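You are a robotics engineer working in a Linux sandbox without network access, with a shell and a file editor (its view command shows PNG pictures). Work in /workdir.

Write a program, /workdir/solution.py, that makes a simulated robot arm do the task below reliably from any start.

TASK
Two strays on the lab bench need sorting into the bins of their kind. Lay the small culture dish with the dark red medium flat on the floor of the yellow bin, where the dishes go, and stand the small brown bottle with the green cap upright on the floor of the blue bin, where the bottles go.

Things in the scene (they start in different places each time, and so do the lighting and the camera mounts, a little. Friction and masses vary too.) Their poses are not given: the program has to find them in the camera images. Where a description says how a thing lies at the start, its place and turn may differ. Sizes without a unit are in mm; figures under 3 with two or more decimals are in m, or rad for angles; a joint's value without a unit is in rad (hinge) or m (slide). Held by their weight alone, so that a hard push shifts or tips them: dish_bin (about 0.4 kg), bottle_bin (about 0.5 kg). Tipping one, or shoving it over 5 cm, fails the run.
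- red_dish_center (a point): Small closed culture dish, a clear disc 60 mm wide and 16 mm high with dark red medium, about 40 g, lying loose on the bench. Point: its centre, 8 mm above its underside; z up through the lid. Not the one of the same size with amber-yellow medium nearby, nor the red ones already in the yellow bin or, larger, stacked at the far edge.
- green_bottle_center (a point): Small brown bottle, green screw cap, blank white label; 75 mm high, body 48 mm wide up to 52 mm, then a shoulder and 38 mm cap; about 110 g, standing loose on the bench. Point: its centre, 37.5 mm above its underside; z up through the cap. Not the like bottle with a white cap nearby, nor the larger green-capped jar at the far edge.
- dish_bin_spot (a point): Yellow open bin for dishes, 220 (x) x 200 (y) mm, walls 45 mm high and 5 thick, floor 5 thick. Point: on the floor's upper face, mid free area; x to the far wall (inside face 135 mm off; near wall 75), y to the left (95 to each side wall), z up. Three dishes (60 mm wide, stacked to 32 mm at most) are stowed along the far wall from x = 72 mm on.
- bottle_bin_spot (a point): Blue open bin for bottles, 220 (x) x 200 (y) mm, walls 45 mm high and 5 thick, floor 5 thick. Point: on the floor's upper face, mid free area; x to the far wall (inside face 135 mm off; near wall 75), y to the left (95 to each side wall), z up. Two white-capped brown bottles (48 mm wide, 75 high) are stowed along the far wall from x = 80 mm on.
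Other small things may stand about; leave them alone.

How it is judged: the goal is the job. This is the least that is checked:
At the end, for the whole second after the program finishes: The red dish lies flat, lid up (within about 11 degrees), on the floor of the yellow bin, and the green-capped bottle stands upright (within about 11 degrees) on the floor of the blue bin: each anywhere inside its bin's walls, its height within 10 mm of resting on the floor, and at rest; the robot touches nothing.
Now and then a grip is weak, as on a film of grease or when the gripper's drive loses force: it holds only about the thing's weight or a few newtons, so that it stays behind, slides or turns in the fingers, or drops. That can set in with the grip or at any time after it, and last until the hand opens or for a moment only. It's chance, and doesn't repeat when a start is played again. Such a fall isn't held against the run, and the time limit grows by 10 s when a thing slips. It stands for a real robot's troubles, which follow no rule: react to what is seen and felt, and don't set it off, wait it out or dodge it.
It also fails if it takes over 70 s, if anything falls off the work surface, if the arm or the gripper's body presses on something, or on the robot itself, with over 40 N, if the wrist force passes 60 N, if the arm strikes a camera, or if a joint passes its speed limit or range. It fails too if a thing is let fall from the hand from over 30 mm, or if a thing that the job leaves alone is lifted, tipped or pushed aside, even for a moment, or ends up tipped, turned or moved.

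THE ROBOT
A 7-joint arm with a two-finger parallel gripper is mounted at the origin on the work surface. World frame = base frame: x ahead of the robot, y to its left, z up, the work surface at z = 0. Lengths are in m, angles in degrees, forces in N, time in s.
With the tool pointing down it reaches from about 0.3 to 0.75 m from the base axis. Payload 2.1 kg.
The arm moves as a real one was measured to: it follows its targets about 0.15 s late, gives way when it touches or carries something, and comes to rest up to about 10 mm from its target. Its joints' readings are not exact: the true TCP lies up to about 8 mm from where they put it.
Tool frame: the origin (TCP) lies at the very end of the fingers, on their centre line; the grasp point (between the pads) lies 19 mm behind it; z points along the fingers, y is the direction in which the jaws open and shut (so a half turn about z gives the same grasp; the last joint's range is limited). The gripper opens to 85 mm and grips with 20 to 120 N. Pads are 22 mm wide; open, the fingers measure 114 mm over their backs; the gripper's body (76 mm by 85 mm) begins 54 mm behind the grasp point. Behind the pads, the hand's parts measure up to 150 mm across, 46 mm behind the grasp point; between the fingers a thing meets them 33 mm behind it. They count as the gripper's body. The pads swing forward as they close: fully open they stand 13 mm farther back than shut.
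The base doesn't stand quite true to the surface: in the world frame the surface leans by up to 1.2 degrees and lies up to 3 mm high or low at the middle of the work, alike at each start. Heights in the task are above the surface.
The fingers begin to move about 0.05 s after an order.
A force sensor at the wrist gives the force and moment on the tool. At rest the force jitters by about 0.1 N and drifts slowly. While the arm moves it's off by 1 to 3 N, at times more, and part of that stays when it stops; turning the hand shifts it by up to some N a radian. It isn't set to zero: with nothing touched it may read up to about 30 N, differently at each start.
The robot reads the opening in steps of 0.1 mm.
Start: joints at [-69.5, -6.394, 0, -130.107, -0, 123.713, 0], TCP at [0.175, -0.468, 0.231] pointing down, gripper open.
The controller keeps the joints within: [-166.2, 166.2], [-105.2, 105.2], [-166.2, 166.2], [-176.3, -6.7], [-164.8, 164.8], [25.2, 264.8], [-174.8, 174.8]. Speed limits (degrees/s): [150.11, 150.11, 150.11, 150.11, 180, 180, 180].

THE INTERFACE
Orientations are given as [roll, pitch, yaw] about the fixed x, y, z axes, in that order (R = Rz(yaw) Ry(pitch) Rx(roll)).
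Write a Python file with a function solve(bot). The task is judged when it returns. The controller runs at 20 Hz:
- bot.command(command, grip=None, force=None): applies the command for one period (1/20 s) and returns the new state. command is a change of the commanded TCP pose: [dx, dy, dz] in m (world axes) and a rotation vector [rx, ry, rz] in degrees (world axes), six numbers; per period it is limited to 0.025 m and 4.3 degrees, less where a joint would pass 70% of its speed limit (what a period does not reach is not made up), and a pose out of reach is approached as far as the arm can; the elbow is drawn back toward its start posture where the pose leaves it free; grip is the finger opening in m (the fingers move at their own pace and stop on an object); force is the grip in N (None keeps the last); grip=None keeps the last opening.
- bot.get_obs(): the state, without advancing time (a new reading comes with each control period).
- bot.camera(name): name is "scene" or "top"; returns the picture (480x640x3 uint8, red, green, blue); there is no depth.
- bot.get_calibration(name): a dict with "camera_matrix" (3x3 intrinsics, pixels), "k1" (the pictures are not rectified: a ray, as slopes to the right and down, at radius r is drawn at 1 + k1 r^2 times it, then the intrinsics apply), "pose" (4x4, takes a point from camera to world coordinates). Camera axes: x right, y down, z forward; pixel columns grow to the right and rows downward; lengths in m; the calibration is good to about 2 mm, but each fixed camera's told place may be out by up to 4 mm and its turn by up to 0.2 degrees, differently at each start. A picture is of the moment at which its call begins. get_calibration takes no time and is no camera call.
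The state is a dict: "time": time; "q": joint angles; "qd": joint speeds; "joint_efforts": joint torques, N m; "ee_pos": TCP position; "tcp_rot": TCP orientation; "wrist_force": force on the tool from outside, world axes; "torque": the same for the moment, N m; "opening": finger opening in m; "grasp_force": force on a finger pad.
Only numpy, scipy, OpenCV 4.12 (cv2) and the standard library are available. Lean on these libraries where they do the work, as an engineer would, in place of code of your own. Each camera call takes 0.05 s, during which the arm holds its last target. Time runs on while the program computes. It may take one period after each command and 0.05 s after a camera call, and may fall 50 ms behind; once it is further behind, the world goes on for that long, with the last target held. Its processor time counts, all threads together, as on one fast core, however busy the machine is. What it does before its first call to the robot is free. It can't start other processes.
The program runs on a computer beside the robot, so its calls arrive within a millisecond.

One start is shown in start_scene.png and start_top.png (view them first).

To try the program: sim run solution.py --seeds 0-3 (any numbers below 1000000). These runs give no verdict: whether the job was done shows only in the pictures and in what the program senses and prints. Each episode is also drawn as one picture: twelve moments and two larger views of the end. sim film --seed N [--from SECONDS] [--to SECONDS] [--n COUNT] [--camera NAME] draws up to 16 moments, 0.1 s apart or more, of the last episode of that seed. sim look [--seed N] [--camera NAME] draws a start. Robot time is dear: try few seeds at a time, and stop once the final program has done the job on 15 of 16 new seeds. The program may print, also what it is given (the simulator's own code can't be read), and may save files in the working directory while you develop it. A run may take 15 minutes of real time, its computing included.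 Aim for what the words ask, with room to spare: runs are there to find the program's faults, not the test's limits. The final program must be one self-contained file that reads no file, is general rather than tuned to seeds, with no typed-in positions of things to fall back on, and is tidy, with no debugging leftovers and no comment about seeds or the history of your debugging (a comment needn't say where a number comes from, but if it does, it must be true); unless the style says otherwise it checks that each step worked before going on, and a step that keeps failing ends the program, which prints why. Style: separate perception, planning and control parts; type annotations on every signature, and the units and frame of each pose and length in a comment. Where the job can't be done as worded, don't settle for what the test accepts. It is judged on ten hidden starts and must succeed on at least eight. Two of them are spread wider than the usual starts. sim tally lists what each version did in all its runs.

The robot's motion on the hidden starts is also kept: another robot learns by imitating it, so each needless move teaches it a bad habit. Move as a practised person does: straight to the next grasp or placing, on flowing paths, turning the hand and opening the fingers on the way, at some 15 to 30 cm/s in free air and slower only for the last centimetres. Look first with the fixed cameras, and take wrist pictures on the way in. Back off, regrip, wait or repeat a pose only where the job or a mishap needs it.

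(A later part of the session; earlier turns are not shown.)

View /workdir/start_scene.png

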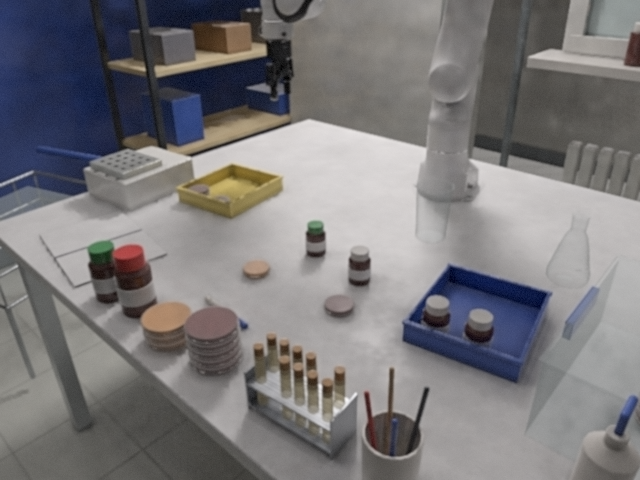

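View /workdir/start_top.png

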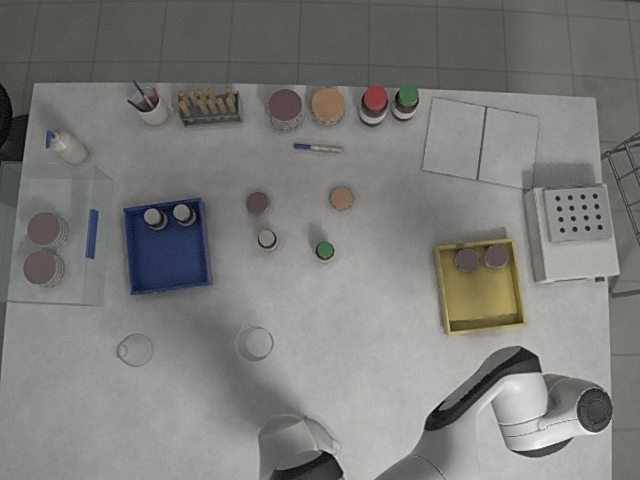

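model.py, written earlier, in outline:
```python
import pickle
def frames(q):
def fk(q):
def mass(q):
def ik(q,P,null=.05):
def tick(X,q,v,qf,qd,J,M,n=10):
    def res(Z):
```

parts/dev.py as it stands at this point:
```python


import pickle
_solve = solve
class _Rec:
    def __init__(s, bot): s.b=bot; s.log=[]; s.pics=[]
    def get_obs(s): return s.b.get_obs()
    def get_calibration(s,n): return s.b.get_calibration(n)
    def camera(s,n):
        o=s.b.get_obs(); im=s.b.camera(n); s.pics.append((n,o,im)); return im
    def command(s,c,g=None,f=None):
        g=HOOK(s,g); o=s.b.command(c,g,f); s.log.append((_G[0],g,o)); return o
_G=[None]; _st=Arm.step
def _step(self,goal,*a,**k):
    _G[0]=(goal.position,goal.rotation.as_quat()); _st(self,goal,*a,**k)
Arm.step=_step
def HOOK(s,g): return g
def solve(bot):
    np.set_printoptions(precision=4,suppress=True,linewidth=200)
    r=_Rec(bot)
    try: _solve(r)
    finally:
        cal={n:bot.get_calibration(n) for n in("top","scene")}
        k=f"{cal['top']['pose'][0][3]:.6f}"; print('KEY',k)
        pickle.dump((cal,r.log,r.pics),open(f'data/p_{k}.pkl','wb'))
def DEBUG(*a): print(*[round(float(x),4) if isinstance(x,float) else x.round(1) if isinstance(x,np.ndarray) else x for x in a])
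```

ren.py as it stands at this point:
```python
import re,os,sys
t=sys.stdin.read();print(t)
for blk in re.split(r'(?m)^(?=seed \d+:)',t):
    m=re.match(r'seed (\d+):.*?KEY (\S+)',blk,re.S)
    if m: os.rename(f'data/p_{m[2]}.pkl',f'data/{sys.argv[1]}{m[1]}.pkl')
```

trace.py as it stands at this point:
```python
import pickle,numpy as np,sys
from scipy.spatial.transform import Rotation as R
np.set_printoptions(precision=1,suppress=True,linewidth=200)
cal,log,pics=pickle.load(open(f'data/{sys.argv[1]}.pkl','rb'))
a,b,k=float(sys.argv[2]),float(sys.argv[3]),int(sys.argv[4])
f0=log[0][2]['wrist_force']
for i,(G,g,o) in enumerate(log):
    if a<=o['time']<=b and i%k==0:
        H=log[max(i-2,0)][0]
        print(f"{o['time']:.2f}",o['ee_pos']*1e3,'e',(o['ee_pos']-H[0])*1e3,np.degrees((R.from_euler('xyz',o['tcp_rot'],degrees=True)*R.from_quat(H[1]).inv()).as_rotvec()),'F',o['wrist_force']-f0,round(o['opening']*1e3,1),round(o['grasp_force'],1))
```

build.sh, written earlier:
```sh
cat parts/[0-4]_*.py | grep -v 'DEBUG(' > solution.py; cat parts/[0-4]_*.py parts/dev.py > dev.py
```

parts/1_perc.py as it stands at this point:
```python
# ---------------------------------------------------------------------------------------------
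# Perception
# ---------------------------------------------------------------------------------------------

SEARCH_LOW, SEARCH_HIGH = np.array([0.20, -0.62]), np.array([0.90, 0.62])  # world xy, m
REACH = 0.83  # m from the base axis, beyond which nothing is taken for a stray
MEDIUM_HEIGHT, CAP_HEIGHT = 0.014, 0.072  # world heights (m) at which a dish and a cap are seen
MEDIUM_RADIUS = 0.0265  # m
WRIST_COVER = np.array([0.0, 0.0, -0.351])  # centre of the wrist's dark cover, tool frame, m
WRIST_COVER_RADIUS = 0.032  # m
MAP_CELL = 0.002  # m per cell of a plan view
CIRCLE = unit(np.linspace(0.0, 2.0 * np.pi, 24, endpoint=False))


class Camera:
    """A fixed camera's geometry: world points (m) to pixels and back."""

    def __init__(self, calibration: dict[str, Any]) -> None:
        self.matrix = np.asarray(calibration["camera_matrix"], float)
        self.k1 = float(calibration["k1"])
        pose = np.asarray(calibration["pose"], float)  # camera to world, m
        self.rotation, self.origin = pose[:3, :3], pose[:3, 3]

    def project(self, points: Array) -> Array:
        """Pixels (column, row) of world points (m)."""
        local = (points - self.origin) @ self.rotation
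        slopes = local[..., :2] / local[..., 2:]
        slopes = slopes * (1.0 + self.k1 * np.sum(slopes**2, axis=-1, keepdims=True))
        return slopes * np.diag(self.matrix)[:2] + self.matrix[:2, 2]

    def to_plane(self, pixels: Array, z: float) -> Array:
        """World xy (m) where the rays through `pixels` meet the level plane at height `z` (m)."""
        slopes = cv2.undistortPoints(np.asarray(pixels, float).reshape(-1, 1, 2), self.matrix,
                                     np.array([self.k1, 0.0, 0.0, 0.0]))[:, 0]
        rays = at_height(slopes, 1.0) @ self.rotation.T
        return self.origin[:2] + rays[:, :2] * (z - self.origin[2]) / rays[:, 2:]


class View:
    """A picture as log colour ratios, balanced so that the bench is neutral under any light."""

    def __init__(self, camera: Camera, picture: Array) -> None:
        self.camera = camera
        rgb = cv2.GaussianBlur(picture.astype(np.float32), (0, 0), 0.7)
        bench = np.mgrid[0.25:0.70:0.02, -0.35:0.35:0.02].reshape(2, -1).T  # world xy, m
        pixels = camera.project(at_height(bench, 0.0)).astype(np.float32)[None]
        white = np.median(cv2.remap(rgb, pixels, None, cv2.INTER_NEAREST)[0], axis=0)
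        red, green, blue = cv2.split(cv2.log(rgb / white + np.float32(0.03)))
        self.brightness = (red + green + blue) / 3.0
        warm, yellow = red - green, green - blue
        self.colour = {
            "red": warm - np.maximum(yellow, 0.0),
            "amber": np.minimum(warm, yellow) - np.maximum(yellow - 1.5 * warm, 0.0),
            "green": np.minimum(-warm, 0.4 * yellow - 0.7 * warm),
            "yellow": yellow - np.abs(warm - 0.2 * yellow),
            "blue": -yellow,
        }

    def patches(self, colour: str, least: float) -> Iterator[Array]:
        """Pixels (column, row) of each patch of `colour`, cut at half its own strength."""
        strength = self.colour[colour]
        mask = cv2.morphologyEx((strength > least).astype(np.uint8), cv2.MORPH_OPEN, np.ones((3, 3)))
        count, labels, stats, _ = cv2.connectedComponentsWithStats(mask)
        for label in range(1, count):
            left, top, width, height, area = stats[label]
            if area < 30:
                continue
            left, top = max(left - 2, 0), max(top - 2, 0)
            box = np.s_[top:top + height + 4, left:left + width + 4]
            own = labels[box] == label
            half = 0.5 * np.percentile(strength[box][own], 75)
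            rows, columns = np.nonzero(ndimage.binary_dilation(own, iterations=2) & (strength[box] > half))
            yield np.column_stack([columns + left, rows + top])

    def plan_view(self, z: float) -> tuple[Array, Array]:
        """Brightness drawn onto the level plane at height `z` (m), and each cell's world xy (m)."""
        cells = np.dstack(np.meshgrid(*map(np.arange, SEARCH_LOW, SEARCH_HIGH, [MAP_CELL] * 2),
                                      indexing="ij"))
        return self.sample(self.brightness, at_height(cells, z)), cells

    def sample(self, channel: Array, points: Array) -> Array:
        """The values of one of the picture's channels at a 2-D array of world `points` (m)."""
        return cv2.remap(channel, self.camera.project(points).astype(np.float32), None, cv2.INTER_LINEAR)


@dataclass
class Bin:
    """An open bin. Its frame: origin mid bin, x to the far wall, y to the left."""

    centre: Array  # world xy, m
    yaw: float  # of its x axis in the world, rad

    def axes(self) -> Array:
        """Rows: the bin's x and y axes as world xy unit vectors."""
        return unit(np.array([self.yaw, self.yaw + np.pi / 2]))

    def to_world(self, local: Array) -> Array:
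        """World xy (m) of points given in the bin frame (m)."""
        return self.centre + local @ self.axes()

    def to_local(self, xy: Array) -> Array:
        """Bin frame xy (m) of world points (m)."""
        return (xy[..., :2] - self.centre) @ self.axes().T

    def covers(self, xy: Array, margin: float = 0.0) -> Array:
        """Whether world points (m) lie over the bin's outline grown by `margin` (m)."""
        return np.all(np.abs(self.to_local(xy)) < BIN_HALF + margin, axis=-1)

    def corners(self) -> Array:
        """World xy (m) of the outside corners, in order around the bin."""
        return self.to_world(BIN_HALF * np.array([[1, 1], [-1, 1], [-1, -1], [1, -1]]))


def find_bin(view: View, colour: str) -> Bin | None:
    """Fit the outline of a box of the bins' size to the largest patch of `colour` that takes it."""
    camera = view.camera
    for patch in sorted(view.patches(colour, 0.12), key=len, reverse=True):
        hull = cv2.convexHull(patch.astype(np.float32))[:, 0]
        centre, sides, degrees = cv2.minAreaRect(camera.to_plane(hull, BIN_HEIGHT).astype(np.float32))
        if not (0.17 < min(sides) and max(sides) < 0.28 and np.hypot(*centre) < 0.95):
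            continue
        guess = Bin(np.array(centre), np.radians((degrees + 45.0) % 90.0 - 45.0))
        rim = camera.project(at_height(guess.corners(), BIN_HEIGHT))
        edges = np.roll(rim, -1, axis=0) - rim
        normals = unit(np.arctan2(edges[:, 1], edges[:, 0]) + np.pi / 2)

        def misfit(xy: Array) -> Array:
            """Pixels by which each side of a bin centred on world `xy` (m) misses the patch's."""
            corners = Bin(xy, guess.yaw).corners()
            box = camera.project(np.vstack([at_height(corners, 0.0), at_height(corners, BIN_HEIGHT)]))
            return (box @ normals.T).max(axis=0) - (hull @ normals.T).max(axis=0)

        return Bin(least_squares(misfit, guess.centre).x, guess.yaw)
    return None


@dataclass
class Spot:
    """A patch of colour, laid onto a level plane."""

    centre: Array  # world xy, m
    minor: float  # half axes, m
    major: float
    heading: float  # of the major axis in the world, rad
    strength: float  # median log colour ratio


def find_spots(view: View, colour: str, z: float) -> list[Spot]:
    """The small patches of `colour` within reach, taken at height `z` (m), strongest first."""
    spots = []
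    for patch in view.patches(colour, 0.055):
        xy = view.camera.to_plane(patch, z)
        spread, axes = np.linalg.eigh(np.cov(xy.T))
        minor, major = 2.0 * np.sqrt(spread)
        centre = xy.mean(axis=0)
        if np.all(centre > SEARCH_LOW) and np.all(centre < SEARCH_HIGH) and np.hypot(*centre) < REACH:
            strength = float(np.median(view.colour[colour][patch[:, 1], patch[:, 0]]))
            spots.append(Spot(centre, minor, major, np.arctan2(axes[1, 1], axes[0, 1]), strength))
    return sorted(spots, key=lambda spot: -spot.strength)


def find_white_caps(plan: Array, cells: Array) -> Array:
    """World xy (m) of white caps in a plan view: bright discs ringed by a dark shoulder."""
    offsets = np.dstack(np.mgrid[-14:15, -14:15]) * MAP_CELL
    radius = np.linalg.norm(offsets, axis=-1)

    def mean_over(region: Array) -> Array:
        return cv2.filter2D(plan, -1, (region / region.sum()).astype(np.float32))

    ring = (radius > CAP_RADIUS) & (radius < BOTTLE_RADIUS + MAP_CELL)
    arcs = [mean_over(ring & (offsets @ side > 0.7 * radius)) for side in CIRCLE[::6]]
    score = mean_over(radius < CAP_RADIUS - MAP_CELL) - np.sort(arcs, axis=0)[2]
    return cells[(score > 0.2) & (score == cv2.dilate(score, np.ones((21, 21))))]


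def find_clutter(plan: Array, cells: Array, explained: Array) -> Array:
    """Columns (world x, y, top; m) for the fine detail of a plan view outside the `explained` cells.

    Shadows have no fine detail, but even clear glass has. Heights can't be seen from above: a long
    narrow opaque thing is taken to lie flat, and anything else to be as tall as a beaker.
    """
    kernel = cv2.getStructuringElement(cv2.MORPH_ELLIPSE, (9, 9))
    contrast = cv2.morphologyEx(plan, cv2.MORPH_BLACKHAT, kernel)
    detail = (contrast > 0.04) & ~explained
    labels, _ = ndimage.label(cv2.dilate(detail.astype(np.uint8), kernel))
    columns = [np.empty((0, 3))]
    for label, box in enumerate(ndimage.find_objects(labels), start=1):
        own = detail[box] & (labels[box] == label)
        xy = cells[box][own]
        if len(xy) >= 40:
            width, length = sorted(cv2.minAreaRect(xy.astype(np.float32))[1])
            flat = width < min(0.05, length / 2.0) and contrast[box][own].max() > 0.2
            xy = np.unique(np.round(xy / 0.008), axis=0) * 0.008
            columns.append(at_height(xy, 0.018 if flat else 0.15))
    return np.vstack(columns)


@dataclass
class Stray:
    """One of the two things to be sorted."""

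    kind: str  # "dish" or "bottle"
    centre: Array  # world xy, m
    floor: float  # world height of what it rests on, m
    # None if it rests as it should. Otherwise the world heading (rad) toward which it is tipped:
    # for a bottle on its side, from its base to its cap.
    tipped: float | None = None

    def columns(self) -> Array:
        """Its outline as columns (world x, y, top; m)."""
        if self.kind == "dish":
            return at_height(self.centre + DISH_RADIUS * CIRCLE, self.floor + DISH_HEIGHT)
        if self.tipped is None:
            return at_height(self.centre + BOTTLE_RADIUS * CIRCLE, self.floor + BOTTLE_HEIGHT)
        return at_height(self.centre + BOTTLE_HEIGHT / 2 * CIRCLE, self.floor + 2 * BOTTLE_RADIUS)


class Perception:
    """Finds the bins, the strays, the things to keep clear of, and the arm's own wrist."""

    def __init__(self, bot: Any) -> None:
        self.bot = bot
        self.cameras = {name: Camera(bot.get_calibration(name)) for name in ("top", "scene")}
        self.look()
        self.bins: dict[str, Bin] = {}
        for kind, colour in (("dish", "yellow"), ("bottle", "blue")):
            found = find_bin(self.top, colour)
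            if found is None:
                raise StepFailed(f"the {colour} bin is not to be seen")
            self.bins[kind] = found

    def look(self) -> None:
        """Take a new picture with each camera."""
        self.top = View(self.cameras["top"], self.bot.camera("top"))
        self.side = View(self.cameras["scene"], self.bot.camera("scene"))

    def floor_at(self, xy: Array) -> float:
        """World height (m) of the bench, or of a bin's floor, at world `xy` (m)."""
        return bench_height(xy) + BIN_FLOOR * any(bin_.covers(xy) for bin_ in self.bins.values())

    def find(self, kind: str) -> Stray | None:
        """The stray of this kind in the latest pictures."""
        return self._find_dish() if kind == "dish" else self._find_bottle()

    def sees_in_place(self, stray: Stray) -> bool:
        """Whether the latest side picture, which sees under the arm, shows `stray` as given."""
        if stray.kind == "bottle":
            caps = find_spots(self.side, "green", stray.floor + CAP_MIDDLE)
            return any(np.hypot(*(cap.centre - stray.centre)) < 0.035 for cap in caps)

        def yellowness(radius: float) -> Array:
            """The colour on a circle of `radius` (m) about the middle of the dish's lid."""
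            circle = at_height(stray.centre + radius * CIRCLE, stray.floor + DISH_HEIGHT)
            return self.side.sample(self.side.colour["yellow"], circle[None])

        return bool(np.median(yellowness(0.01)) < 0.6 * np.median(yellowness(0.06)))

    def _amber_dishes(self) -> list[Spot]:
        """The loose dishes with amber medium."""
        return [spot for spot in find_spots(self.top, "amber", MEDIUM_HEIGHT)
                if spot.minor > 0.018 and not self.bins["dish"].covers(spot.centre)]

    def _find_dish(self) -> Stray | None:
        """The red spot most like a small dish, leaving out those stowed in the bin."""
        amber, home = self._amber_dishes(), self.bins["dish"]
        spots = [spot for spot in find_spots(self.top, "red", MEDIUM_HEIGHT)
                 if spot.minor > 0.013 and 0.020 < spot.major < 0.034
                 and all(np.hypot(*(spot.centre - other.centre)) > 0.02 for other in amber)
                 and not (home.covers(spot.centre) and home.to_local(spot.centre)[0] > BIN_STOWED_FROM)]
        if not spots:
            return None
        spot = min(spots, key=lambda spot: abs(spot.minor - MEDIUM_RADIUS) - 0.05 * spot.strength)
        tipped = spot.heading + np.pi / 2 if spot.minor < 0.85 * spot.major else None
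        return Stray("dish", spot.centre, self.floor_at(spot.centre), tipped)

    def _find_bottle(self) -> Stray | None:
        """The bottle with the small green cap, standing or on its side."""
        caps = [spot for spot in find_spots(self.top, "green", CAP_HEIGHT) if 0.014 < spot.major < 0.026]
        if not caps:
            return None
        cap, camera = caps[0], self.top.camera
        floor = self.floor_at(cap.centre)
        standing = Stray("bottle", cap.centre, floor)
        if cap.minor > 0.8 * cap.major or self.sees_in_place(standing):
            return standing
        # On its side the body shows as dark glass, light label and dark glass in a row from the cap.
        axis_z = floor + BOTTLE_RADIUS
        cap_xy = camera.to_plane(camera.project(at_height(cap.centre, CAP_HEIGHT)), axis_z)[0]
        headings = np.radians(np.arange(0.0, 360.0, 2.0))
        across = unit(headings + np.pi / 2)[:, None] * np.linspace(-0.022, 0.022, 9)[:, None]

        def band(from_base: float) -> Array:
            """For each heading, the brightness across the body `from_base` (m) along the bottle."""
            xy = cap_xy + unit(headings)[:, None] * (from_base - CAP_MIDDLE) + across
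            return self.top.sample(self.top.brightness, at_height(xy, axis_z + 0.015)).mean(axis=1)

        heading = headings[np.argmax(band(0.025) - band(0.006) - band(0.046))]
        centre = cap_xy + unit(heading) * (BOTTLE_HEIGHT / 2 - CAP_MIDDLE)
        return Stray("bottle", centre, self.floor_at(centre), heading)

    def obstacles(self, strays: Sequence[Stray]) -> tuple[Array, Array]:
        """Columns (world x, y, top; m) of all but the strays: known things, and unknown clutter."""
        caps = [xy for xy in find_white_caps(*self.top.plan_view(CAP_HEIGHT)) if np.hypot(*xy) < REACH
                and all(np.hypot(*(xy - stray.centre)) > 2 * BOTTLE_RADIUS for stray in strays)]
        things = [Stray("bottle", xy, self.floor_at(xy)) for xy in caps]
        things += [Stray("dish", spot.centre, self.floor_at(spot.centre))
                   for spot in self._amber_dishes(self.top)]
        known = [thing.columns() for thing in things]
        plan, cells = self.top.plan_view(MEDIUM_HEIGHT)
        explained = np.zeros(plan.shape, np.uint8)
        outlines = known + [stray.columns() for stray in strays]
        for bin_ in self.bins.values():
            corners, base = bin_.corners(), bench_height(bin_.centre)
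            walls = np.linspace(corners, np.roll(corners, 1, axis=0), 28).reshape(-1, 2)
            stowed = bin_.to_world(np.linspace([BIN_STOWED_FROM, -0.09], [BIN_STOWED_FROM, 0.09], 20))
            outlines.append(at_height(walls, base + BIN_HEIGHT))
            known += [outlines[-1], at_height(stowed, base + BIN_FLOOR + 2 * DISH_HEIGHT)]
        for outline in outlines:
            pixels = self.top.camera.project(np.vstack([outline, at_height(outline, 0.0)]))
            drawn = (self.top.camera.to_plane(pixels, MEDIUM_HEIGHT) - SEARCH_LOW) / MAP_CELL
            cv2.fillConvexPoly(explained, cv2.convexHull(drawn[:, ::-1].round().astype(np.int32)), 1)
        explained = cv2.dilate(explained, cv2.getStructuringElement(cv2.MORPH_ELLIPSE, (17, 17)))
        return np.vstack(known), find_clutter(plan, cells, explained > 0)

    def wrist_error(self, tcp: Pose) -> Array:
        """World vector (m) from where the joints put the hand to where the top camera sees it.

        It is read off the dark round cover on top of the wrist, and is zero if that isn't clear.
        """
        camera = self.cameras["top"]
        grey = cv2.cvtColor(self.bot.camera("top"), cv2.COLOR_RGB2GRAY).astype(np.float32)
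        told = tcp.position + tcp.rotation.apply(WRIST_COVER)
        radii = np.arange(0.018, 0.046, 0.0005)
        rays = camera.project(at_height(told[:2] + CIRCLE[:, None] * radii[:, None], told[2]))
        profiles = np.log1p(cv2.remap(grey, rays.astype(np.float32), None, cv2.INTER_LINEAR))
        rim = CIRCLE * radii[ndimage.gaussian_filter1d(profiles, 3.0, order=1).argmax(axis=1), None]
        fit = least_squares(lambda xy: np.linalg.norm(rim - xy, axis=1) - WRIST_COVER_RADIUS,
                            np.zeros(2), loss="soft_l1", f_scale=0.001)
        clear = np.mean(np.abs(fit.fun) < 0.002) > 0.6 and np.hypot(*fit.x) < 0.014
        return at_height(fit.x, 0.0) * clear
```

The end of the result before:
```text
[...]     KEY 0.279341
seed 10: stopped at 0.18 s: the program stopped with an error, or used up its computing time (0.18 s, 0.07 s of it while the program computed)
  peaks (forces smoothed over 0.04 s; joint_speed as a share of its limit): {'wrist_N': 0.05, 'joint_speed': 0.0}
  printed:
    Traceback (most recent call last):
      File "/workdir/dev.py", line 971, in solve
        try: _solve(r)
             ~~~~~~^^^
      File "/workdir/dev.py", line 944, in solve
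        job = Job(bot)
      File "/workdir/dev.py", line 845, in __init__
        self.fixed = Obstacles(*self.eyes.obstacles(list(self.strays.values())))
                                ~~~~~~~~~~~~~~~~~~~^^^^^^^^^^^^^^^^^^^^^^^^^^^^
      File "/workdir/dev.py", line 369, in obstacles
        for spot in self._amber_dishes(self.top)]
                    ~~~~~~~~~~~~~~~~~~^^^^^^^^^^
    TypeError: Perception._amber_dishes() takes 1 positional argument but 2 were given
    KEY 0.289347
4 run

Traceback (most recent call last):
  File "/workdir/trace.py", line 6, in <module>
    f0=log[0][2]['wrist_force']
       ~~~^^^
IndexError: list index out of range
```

```bash
cd /workdir; sed -i 's/_amber_dishes(self.top)/_amber_dishes()/' parts/1_perc.py; sh build.sh
cat > dry.py <<'E'
import model as m,pickle,numpy as np,solution,sys
X=np.load('fit0.npy');X[[6,13,24]]=[15,1.2,.35];X=X[None]
class B:
    def __init__(s,d):s.d=d;s.t=0;s.q=m.Q0[None].copy();s.v=s.q*0;s.qf=s.q.copy();s.qd=m.Q0.copy();s.T=m.fk(m.Q0);s.g=s.o=.085;s.w=0
    def camera(s,n):s.t+=.05;return s.d[n][0]
    def get_calibration(s,n):return s.d['cal'][n]
    def get_obs(s):
        p=m.fk(s.q[0]);fl=(.04 if s.w<.05 else .003) if s.o<=s.w else -.003
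        return dict(time=s.t,q=np.degrees(s.q[0]),ee_pos=p.position,tcp_rot=p.rotation.as_euler('xyz',degrees=True),wrist_force=np.array([0,0,3000*max(0,fl-p.position[2])]),torque=np.zeros(3),opening=s.o,grasp_force=40.*(s.o<=s.w))
    def command(s,c,g=None,f=None):
        s.T=m.moved(s.T,np.r_[c[:3],np.radians(c[3:])]);s.qd=m.ik(s.qd,s.T,.017);s.t+=.05
        s.q,s.v,s.qf=m.tick(X,s.q,s.v,s.qf,s.qd,m.jacobian(s.q[0]),m.mass(s.q[0]))
        if g is not None:s.g=g
        if s.o>.062:s.w=.0585 if s.T.position[2]<.02 else .0466
        s.o=max(s.w,s.o+np.clip(s.g-s.o,-.007,.007));return s.get_obs()
for k in sys.argv[1:]:
    b=B(pickle.load(open(f'data/s{k}.pkl','rb')));solution.solve(b);print(k,round(b.t,1))
E
python3 dry.py 1 7 && sim run dev.py --seeds 1,2,7,10 | python3 ren.py r | tee all.log; python3 trace.py r7 0 30 2
```

```text
1 12.7
7 12.3
seed 1: ran (14.02 s, 0.17 s of it while the program computed)
  peaks (forces smoothed over 0.04 s; joint_speed as a share of its limit): {'wrist_N': 21.03, 'joint_speed': 0.47}
  printed:
    TOUCH 0.4704 -0.1835 0.0037 0.0673
    GRIP dish err [-3.8  3.6  0. ] miss [ 0.3 -1.4  0.6] 0.0585 42.8224
    PLACE dish 0.4684 -0.3844 -0.0006 from 0.4653 -0.1829 -0.0004
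    GRIP bottle err [-2.8  0.9  0. ] miss [-0.2  0.2 -0.1] 0.0464 41.2503
    PLACE bottle 0.4498 0.4006 0.003 from 0.48 0.1403 0.0
    SEEN [True, True]
    KEY 0.293838
seed 2: ran (14.99 s, 0.14 s of it while the program computed)
  peaks (forces smoothed over 0.04 s; joint_speed as a share of its limit): {'wrist_N': 20.26, 'joint_speed': 0.3}
  printed:
    TOUCH 0.4981 0.0136 0.0047 0.0672
    GRIP dish err [ 0.3 -1.7  0. ] miss [3.4 0.7 1.6] 0.0585 43.7064
    PLACE dish 0.5754 0.3487 0.0049 from 0.4968 0.01 0.0007
    GRIP bottle err [ 0.5 -0.7  0. ] miss [-1.  -1.7 -0.5] 0.0463 42.0521
    PLACE bottle 0.5057 -0.3733 -0.0017 from 0.622 -0.0138 0.0
    SEEN [True, True]
    KEY 0.289886
seed 7: ran (13.97 s, 0.17 s of it while the program computed)
  peaks (forces smoothed over 0.04 s; joint_speed as a share of its limit): {'wrist_N': 21.83, 'joint_speed': 0.27}
  printed:
    GRIP bottle err [-3.3 -3.3  0. ] miss [ 1.8  0.3 -1. ] 0.0464 41.9928
    PLACE bottle 0.5621 0.2415 0.0008 from 0.4879 -0.0404 0.0
    TOUCH 0.5524 0.0255 0.0044 0.064
    GRIP dish err [-3.2 -3.8  0. ] miss [ 2.6 -1.7  2. ] 0.0585 42.8201
    PLACE dish 0.4798 -0.2135 -0.0 from 0.5481 0.0224 0.0012
    SEEN [True, True]
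    KEY 0.279341
seed 10: ran (13.71 s, 0.16 s of it while the program computed)
  peaks (forces smoothed over 0.04 s; joint_speed as a share of its limit): {'wrist_N': 27.55, 'joint_speed': 0.38}
  printed:
    GRIP bottle err [-4.2 -0.9  0. ] miss [ 2.   1.3 -0.7] 0.0466 41.0684
    PLACE bottle 0.4343 -0.2576 -0.0017 from 0.4584 -0.0421 0.0
    TOUCH 0.545 0.004 0.0044 0.064
    GRIP dish err [-4.5 -1.   0. ] miss [ 2.7 -0.9  1.9] 0.0585 42.7966
    PLACE dish 0.4889 0.2376 0.0031 from 0.5388 0.003 0.0012
    SEEN [True, True]
    KEY 0.289347
seed 1 drawn, picture: /workdir/pics/film_38_1.png
seed 2 drawn, picture: /workdir/pics/film_38_2.png
seed 7 drawn, picture: /workdir/pics/film_38_7.png
seed 10 drawn, picture: /workdir/pics/film_38_10.png
4 run

0.32 [ 175.  -468.   231.3] e [-0.6 -0.8  0.3] [-0. -0. -0.] F [0. 0. 0.] 85.4 0.0
0.42 [ 175.4 -467.5  230.9] e [-0.1 -0.3 -0.1] [0.  0.  0.1] F [-0.8 -0.6 -0.1] 85.0 0.0
0.52 [ 180.4 -464.2  229.7] e [ 0.3 -3.2  0.5] [0.2 0.1 0.3] F [-0.9 -0.6  0.1] 85.0 0.0
0.62 [ 190.7 -456.7  227.9] e [ 1.5 -8.1  2.3] [0.2 0.2 0.5] F [-0.8 -1.  -0.5] 85.0 0.0
0.72 [ 204.9 -441.5  223.4] e [  2.1 -11.4   3.1] [0.3 0.3 0.5] F [-1.3 -1.   0.2] 85.0 0.0
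0.82 [ 220.4 -419.2  216.5] e [  1.7 -11.    2.5] [0.5 0.3 0.5] F [ 0.7 -0.3  0. ] 85.0 0.0
0.92 [ 234.9 -395.6  210. ] e [ 0.2 -9.2  2.3] [0.5 0.3 0.5] F [ 0.1 -0.5 -0.8] 85.0 0.0
1.02 [ 249.6 -372.7  204.5] e [-1.1 -8.1  3. ] [0.2 0.3 0.5] F [-1.2 -0.8  0.3] 85.0 0.0
1.12 [ 265.2 -350.6  199.1] e [-1.4 -7.8  4. ] [-0.   0.2  0.5] F [ 0.4 -0.1 -0.8] 85.0 0.0
1.22 [ 281.2 -328.4  192.7] e [-1.5 -7.5  3.9] [-0.1  0.1  0.5] F [ 1.3 -0.1 -0.6] 85.0 0.0
1.32 [ 297.  -306.2  185.5] e [-1.6 -7.1  2.9] [-0.   0.1  0.5] F [-0.1 -0.6  0.5] 85.0 0.0
1.42 [ 312.7 -284.2  178.4] e [-1.8 -6.9  2.2] [-0.   0.1  0.4] F [-0.  -1.  -1.4] 85.0 0.0
1.52 [ 328.4 -262.   172.7] e [-2.2 -6.6  2.7] [-0.1  0.1  0.4] F [ 0.6 -0.1  0.8] 85.0 0.0
1.62 [ 343.2 -239.4  168. ] e [-3.4 -5.8  4.3] [-0.3 -0.   0.4] F [-0.4 -0.4  0.2] 85.0 0.0
1.72 [ 356.2 -215.9  162.1] e [-6.3 -4.1  4.7] [-0.4  0.1  0.4] F [-0.3 -0.5  1.3] 85.0 0.0
1.82 [ 369.6 -192.9  153.7] e [-8.9 -2.9  2.7] [-0.4  0.2  0.4] F [-0.  -0.9  1.3] 85.0 0.0
1.92 [ 385.7 -171.7  145.7] e [-8.7 -3.6  0.9] [-0.4 -0.2  0.3] F [ 0.3  0.3 -2.2] 85.0 0.0
2.02 [ 404.  -150.2  140.6] e [-6.4 -4.   2.1] [-0.2 -0.6  0.1] F [ 1.4 -0.4 -0.2] 85.0 0.0
2.12 [ 421.3 -127.3  136.6] e [-5.1 -2.9  4.4] [ 0.3 -0.8 -0. ] F [ 0.7 -1.1 -0.3] 85.0 0.0
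2.22 [ 435.6 -105.7  131.1] e [-6.8 -3.1  5.2] [ 0.  -0.5  0.4] F [-0.7 -0.3 -0.4] 85.0 0.0
2.32 [449.7 -85.  124. ] e [-8.7 -4.2  4.6] [-0.4 -0.3  0.6] F [-0.6  1.  -0.1] 85.0 0.0
2.42 [464.4 -64.4 114.6] e [-9.1 -4.4  5.4] [-0.5 -0.4  0.6] F [0.7 1.8 0.9] 85.0 0.0
2.57 [479.  -43.2  94.3] e [-4.8  2.8  0.1] [ 0.1 -0.2  0.4] F [-0.2  1.1  0.3] 85.0 0.0
2.67 [483.9 -40.1  82.1] e [-4.5 -0.1  3.7] [0.5 0.  0.1] F [-0.2  0.2 -0.2] 85.0 0.0
2.77 [488.  -40.   71.6] e [-2.3 -2.   6. ] [ 0.4  0.  -0.1] F [ 0.8 -1.   0.1] 85.0 0.0
2.87 [490.1 -37.   60.7] e [-1.1  0.2  4.6] [ 0.3  0.  -0.2] F [ 0.7  0.1 -0.4] 85.0 0.0
2.97 [489.8 -33.   49.9] e [-1.4  4.2  0.9] [ 0.3  0.2 -0.1] F [-0.3  0.1 -0.6] 85.0 0.0
3.07 [489.6 -32.2  42.3] e [-1.5  5.  -1.5] [ 0.4  0.2 -0.1] F [ 0.1  0.3 -0.8] 85.0 0.0
3.17 [490.9 -35.2  39. ] e [-0.3  2.  -0.9] [ 0.4  0.1 -0.3] F [ 0.3 -0.3 -0.3] 85.0 0.0
3.27 [491.9 -37.5  37.9] e [ 0.7 -0.3  0.9] [ 0.2 -0.  -0.5] F [ 0.2 -0.7 -0.2] 80.5 0.0
3.37 [492.  -36.6  37.5] e [0.8 0.6 0.5] [ 0.1 -0.  -0.3] F [ 0.  -0.3  0.4] 70.5 0.0
3.47 [491.7 -34.6  36.3] e [ 0.5  2.6 -0.7] [-0.   0.1  0. ] F [-0.2  0.2 -0.1] 60.5 0.0
3.57 [491.7 -34.9  35.4] e [ 0.5  2.3 -1.6] [-0.2  0.1  0.1] F [-0.1  0.8 -0.2] 50.4 0.0
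3.67 [492.9 -36.9  36. ] e [ 1.8  0.3 -1. ] [-0.3 -0.1 -0.1] F [ 0.5  0.1 -1. ] 46.4 42.0
3.77 [492.8 -38.1  35.6] e [ 1.6 -0.9 -1.4] [-0.4 -0.1 -0.2] F [-0.8  0.   2.6] 46.4 42.5
3.87 [494.6 -36.9  36.9] e [ 3.4  0.3 -4. ] [-0.3 -0.2 -0.4] F [-0.5  0.2 -1.9] 46.4 42.1
3.97 [495.  -36.1  42.5] e [ 3.9  1.1 -9.9] [ 0.1 -0.1 -0.7] F [ 0.3 -0.2 -2.5] 46.4 42.1
4.07 [492.5 -37.7  55.6] e [  1.3  -0.5 -16. ] [ 0.1  0.5 -0.6] F [ 0.1  0.1 -3.8] 46.4 42.0
4.17 [494.6 -36.5  77. ] e [  2.5  -3.2 -14.4] [-0.2  0.3 -0.4] F [-1.2 -3.3 -0.9] 46.4 42.0
4.27 [499.4 -22.7  98.7] e [ 3.8 -3.4 -5.9] [-0.5 -0.3 -0.4] F [ 0.5 -1.9 -0.6] 46.4 42.0
4.37 [501.4   3.  112.5] e [-0.1 -1.9  1.3] [-0.5 -0.4 -1.2] F [1.3 0.3 1.5] 46.4 42.0
4.47 [498.6  29.5 112.4] e [-9.5 -2.   0.4] [-0.5  0.2 -2.1] F [ 0.2  1.  -1.2] 46.4 42.1
4.57 [499.1  53.4 107.4] e [-15.5  -4.8  -4.6] [-0.1  0.7 -2.5] F [-1.8  0.4 -1.3] 46.4 42.1
4.67 [509.2  77.5 106.6] e [-11.9  -7.3  -5.4] [ 0.3  0.4 -2.5] F [-0.9 -1.  -2. ] 46.4 42.1
4.77 [520.9 104.6 109.4] e [-6.8 -6.9 -2.6] [ 0.4  0.  -2.4] F [-0.3  1.3 -1.4] 46.4 42.0
4.87 [527.5 133.7 111.5] e [-6.7 -4.4 -0.5] [ 0.3  0.1 -2.3] F [-0.6  0.3 -1.5] 46.4 42.1
4.97 [530.9 161.3 111.1] e [-9.8 -3.5 -0.9] [ 0.2  0.3 -2.2] F [-0.4  1.1  0.1] 46.4 42.1
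5.07 [535.9 185.6 109.6] e [-11.3  -5.8  -2.3] [ 0.1  0.2 -2.2] F [-1.4  1.3 -1.2] 46.4 42.0
5.17 [543.2 208.5 106.7] e [-10.4  -8.8  -1.1] [ 0.2  0.1 -2.4] F [ 0.1 -0.4 -1.4] 46.4 42.0
5.27 [549.6 228.   99.1] e [-8.3 -7.   2. ] [ 0.4  0.1 -2. ] F [0.2 1.7 0.4] 46.4 42.1
5.37 [555.5 238.6  87.4] e [-4.1 -2.9  5. ] [ 0.3  0.3 -1.1] F [ 0.   0.9 -0.8] 46.4 42.1
5.47 [560.4 242.1  73.9] e [0.7 0.1 3.9] [ 0.3  0.3 -0.6] F [ 0.8  1.1 -0.7] 46.4 42.1
5.57 [560.1 242.8  59.7] e [ 0.5  0.8 -1. ] [ 0.2  0.5 -0.4] F [-0.3  0.8 -2.4] 46.4 42.1
5.67 [559.4 243.2  50. ] e [-0.2  1.2 -3.8] [ 0.1  0.6 -0.3] F [-0.3 -0.  -2.4] 46.4 42.1
5.77 [560.4 243.4  46.6] e [ 0.7  1.4 -2.1] [ 0.   0.3 -0.3] F [-0.9  0.3 -1.2] 46.4 42.0
5.87 [561.6 242.8  45.9] e [2.  0.8 1.1] [-0.2  0.1 -0.2] F [-0.6  0.5 -0.6] 46.4 42.1
5.97 [561.9 241.8  44.1] e [ 2.3 -0.2  2.1] [-0.4 -0.  -0.1] F [-0.7  0.2 -0.5] 46.4 42.1
6.07 [563.  241.4  42.8] e [ 3.3 -0.5  3.3] [-0.5 -0.3  0. ] F [-2.1  0.   6.7] 46.4 42.8
6.17 [562.7 241.3  41.1] e [ 3.  -0.7 -2.6] [-0.6 -0.3  0.1] F [-0.5  0.5 -0.4] 59.6 0.0
6.27 [562.4 241.7  40.7] e [ 2.7 -0.2 -3.1] [-0.6 -0.2  0.1] F [-0.7  0.5  0. ] 73.7 0.0
6.37 [563.  242.5  41.2] e [ 3.3  0.6 -3.6] [-0.4 -0.2  0.1] F [-0.9  0.4 -1.1] 84.7 0.0
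6.47 [567.4 244.5  48.5] e [ 7.7  2.6 -3.9] [ 0.1 -0.8  0. ] F [ 0.   1.3 -0.9] 85.0 0.0
6.57 [567.5 243.4  62.8] e [ 7.8  1.5 -5. ] [ 0.1 -0.5 -0.1] F [-0.4  0.5 -0.9] 85.0 0.0
6.67 [564.5 240.2  81.5] e [ 4.9 -0.4 -6.6] [-0.2  0.1  0.1] F [-0.8  1.4  1. ] 85.0 0.0
6.77 [563.5 231.7  97.8] e [ 4.5  1.8 -4.7] [-0.5  0.2  0.3] F [-0.3  1.4  0.9] 85.0 0.0
6.87 [564.  213.  108.2] e [ 6.1  5.1 -2.7] [-0.8  0.1  0.3] F [-0.6  1.7  1.3] 85.0 0.0
6.97 [563.9 185.8 112.5] e [ 7.4  5.3 -0.5] [-0.8  0.3  0.2] F [-1.3  0.5  1.2] 85.0 0.0
7.07 [564.8 158.8 115. ] e [9.8 5.8 2. ] [-0.4  0.2  0.2] F [-1.   0.4  0.5] 85.0 0.0
7.17 [564.8 132.5 116.3] e [11.3  6.9  3.3] [-0.1 -0.2  0.2] F [-0.1 -0.   0. ] 85.0 0.0
7.27 [561.  105.3 115.2] e [8.9 7.1 2.2] [-0.1 -0.2  0.2] F [0.1 0.6 0.6] 85.0 0.0
7.37 [556.9  77.3 113.6] e [6.3 6.6 1.2] [-0.3 -0.1  0.2] F [-0.1  1.1  0.2] 85.0 0.0
7.47 [553.7  51.2 108.4] e [4.4 5.4 3.5] [-0.3 -0.1  0.2] F [ 1.  -1.6  0.8] 85.0 0.0
7.57 [546.6  33.3  94.6] e [-1.9  3.2  5.1] [-0.2  0.4  0.2] F [-0.4 -0.9  2. ] 85.0 0.0
7.72 [541.7  24.   62.7] e [-6.4  1.  -3.9] [-0.1  0.5  0.3] F [-0.6 -0.5 -2. ] 85.0 0.0
7.82 [544.1  24.5  48. ] e [-4.1  1.9  0.7] [-0.   0.2  0.3] F [-0.2  0.3 -1.4] 85.0 0.0
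7.92 [548.5  25.1  39.5] e [-1.2  0.7  6.7] [ 0.1 -0.2  0.3] F [-0.3  0.4  0.2] 85.0 0.0
8.02 [550.1  25.4  31.2] e [-0.9 -0.6  9.1] [ 0.1 -0.2  0.3] F [-0.2  0.1  1.3] 85.0 0.0
8.12 [548.5  25.7  19.8] e [-2.8 -0.5  5.7] [0.2 0.  0.3] F [-0.7  0.5 -0.1] 85.0 0.0
8.22 [548.1  26.7   8.8] e [-3.2  0.5  0.7] [0.2 0.1 0.3] F [-0.5  0.6 -0.6] 85.0 0.0
8.32 [550.   27.4   2.5] e [-1.2  1.1 -1.2] [ 0.3 -0.1  0.4] F [-0.8  0.5 -1. ] 85.0 0.0
8.42 [552.   27.1   0.8] e [0.7 0.9 0.5] [ 0.2 -0.2  0.4] F [-0.3  0.7 -0.3] 85.0 0.0
8.52 [552.4  26.5   0.8] e [1.1 0.2 2.3] [ 0.2 -0.2  0.3] F [-0.8  0.3  0.1] 79.1 0.0
8.62 [551.8  26.3  -0.1] e [0.6 0.1 2.4] [ 0.2 -0.1  0.3] F [-0.4  0.4  0.5] 73.2 0.0
8.72 [551.   26.6  -2.3] e [-0.2  0.4  1.2] [0.1 0.  0.4] F [-0.6 -0.4  1.8] 67.2 1.5
8.82 [552.3  25.4  -1.3] e [ 1.  -0.8  3.2] [ 0.1 -0.2  0.3] F [-0.7  0.1  0.6] 64.0 0.0
8.92 [552.3  25.5  -1.6] e [ 1.1 -0.7  5.4] [ 0.1 -0.2  0.3] F [-4.6 -0.7 11.1] 64.0 5.8
9.02 [553.3  23.9   0.5] e [ 2.1 -2.3  0.3] [-0.  -0.3  0.2] F [-0.6  0.   1. ] 58.5 42.8
9.12 [553.8  25.5   0.8] e [ 2.5 -0.7  0.6] [-0.  -0.4  0.4] F [-0.2  0.2 -1. ] 58.5 42.8
9.22 [553.9  27.3   0.9] e [ 2.6  1.1 -0.3] [-0.  -0.4  0.6] F [-0.7  0.5 -1.3] 58.5 42.8
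9.32 [556.   27.6   4.6] e [ 4.7  1.3 -4.5] [-0.  -0.7  0.6] F [ 0.1  0.2 -1.2] 58.5 42.9
9.42 [554.2  26.4  14.3] e [  2.9   0.2 -10.5] [-0.1 -0.1  0.5] F [-1.1  0.3 -2.8] 58.5 42.9
9.52 [554.4  25.8  34.8] e [  3.1  -0.4 -13.6] [-0.2  0.1  0.5] F [-0.5  0.2 -2. ] 58.5 42.9
9.62 [555.9  23.3  64.4] e [  5.5  -0.1 -11.1] [-0.4 -0.1  0.3] F [-0.3  2.8  0.4] 58.5 42.9
9.72 [552.9  12.8  90.4] e [ 5.9  0.9 -4. ] [-0.6 -0.  -0.1] F [0.9 2.2 1.2] 58.5 42.9
9.82 [543.9  -7.7 104.7] e [ 3.   1.  -0.7] [-0.5  0.3 -0.5] F [0.  0.8 1.2] 58.5 42.9
9.92 [533.2 -33.9 106.8] e [ 0.   1.3 -1.2] [-0.4  0.7 -0.6] F [-0.4 -0.7 -0.1] 58.5 42.9
10.02 [524.9 -58.2 105.7] e [-0.3  3.7 -2.3] [-0.2  1.1 -0.5] F [-0.7  1.7 -1.6] 58.5 42.9
10.12 [521.2 -82.2 107.3] e [ 3.8  6.2 -0.7] [-0.1  0.8 -0.4] F [ 0.6  0.8 -1.3] 58.5 42.9
10.22 [ 516.8 -109.   109.9] e [7.3 6.1 1.9] [-0.1  0.2 -0.4] F [-0.4  1.7 -0.8] 58.5 42.9
10.32 [ 507.8 -138.   111. ] e [6.3 3.7 3. ] [-0.2 -0.1 -0.5] F [-0.8  1.  -1. ] 58.5 42.9
10.42 [ 497.2 -166.   109.9] e [3.5 2.3 2.6] [-0.2 -0.1 -0.5] F [-0.5 -1.   1. ] 58.5 42.9
10.52 [ 484.9 -187.4  103.1] e [-1.7  5.1  3.5] [ 0.   0.1 -0.5] F [-1.4 -1.9  1.2] 58.5 42.9
10.62 [ 476.5 -199.    88.6] e [-5.8  8.   4.6] [ 0.2  0.4 -0.3] F [-2.1 -0.9  1.6] 58.5 42.9
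10.72 [ 474.9 -206.3   69.7] e [-5.6  6.5  7. ] [ 0.1  0.3 -0.1] F [-2.1  0.5 -0.1] 58.5 42.9
10.82 [ 475.6 -210.4   51.4] e [-4.9  2.6  5.9] [-0.1  0.2  0.1] F [-1.1  0.7 -0.4] 58.5 42.9
10.92 [ 476.2 -212.5   35.7] e [-4.3  0.5  3.1] [-0.2  0.3  0.2] F [-0.4  0.3 -1.3] 58.5 42.9
11.02 [ 476.8 -212.5   24. ] e [-3.7  0.5  0.9] [-0.1  0.3  0.2] F [ 0.   0.9 -1.2] 58.5 42.9
11.12 [ 478.1 -212.1   17. ] e [-2.4  0.9  1. ] [-0.2  0.2  0.2] F [-0.6  0.9 -1.5] 58.5 42.9
11.22 [ 479.4 -212.4   13.4] e [-1.1  0.6  2.6] [-0.2 -0.   0.2] F [-0.9  0.3 -0.5] 58.5 42.9
11.32 [ 479.7 -213.1   10.6] e [-0.8 -0.1  3.7] [-0.2 -0.1  0.1] F [-0.2 -0.  -0.1] 58.5 42.9
11.42 [ 478.8 -213.3    6.8] e [-1.6 -0.3  2.8] [-0.1 -0.   0.1] F [-0.5  0.1 -0.5] 58.5 42.9
11.52 [ 479.2 -213.4    4.1] e [-1.3 -0.4  2.6] [-0.1 -0.1  0.1] F [-0.1 -0.1  0.4] 58.5 42.9
11.62 [ 480.  -213.5    3.9] e [-0.5 -0.5  4.9] [-0.1 -0.2  0.1] F [-2.9  0.4  8.5] 58.5 46.4
11.72 [ 479.9 -213.     3.1] e [-0.6  0.  -1.9] [-0.  -0.1  0.1] F [-0.7  0.2 -0.5] 71.3 0.0
11.82 [ 481.3 -212.9    3.8] e [ 0.8  0.1 -1.2] [-0.  -0.3  0.1] F [-0.4  0.2 -0.1] 84.1 0.0
11.92 [ 483.1 -213.6    4.8] e [ 2.6 -0.6 -1.1] [-0.1 -0.5  0.1] F [-0.6  0.6 -0.7] 85.0 0.0
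12.02 [ 486.3 -215.1    9.9] e [ 5.8 -2.1 -4. ] [-0.2 -0.9  0.1] F [-0.1  0.  -0.7] 85.0 0.0
12.12 [ 484.3 -212.8   20.1] e [ 3.8  0.2 -9.6] [ 0.3 -0.3  0.2] F [-0.6  0.6 -1.3] 85.0 0.0
12.22 [ 484.4 -211.2   40.2] e [  3.9   1.9 -13.3] [ 0.6 -0.   0.5] F [ 0.9  0.8 -1.1] 85.0 0.0
12.32 [ 486.5 -211.2   69.6] e [  6.    1.8 -11.9] [ 0.5 -0.4  0.6] F [ 0.4  0.6 -0.6] 85.0 0.0
12.42 [ 485.4 -211.3   99. ] e [ 4.9  1.7 -6.2] [ 0.4 -0.6  0.6] F [0.3 0.1 0.7] 85.0 0.0
12.52 [ 482.2 -211.6  120.4] e [ 1.7  1.4 -0.6] [ 0.4 -0.5  0.4] F [-1.  -0.3  1.2] 85.0 0.0
```

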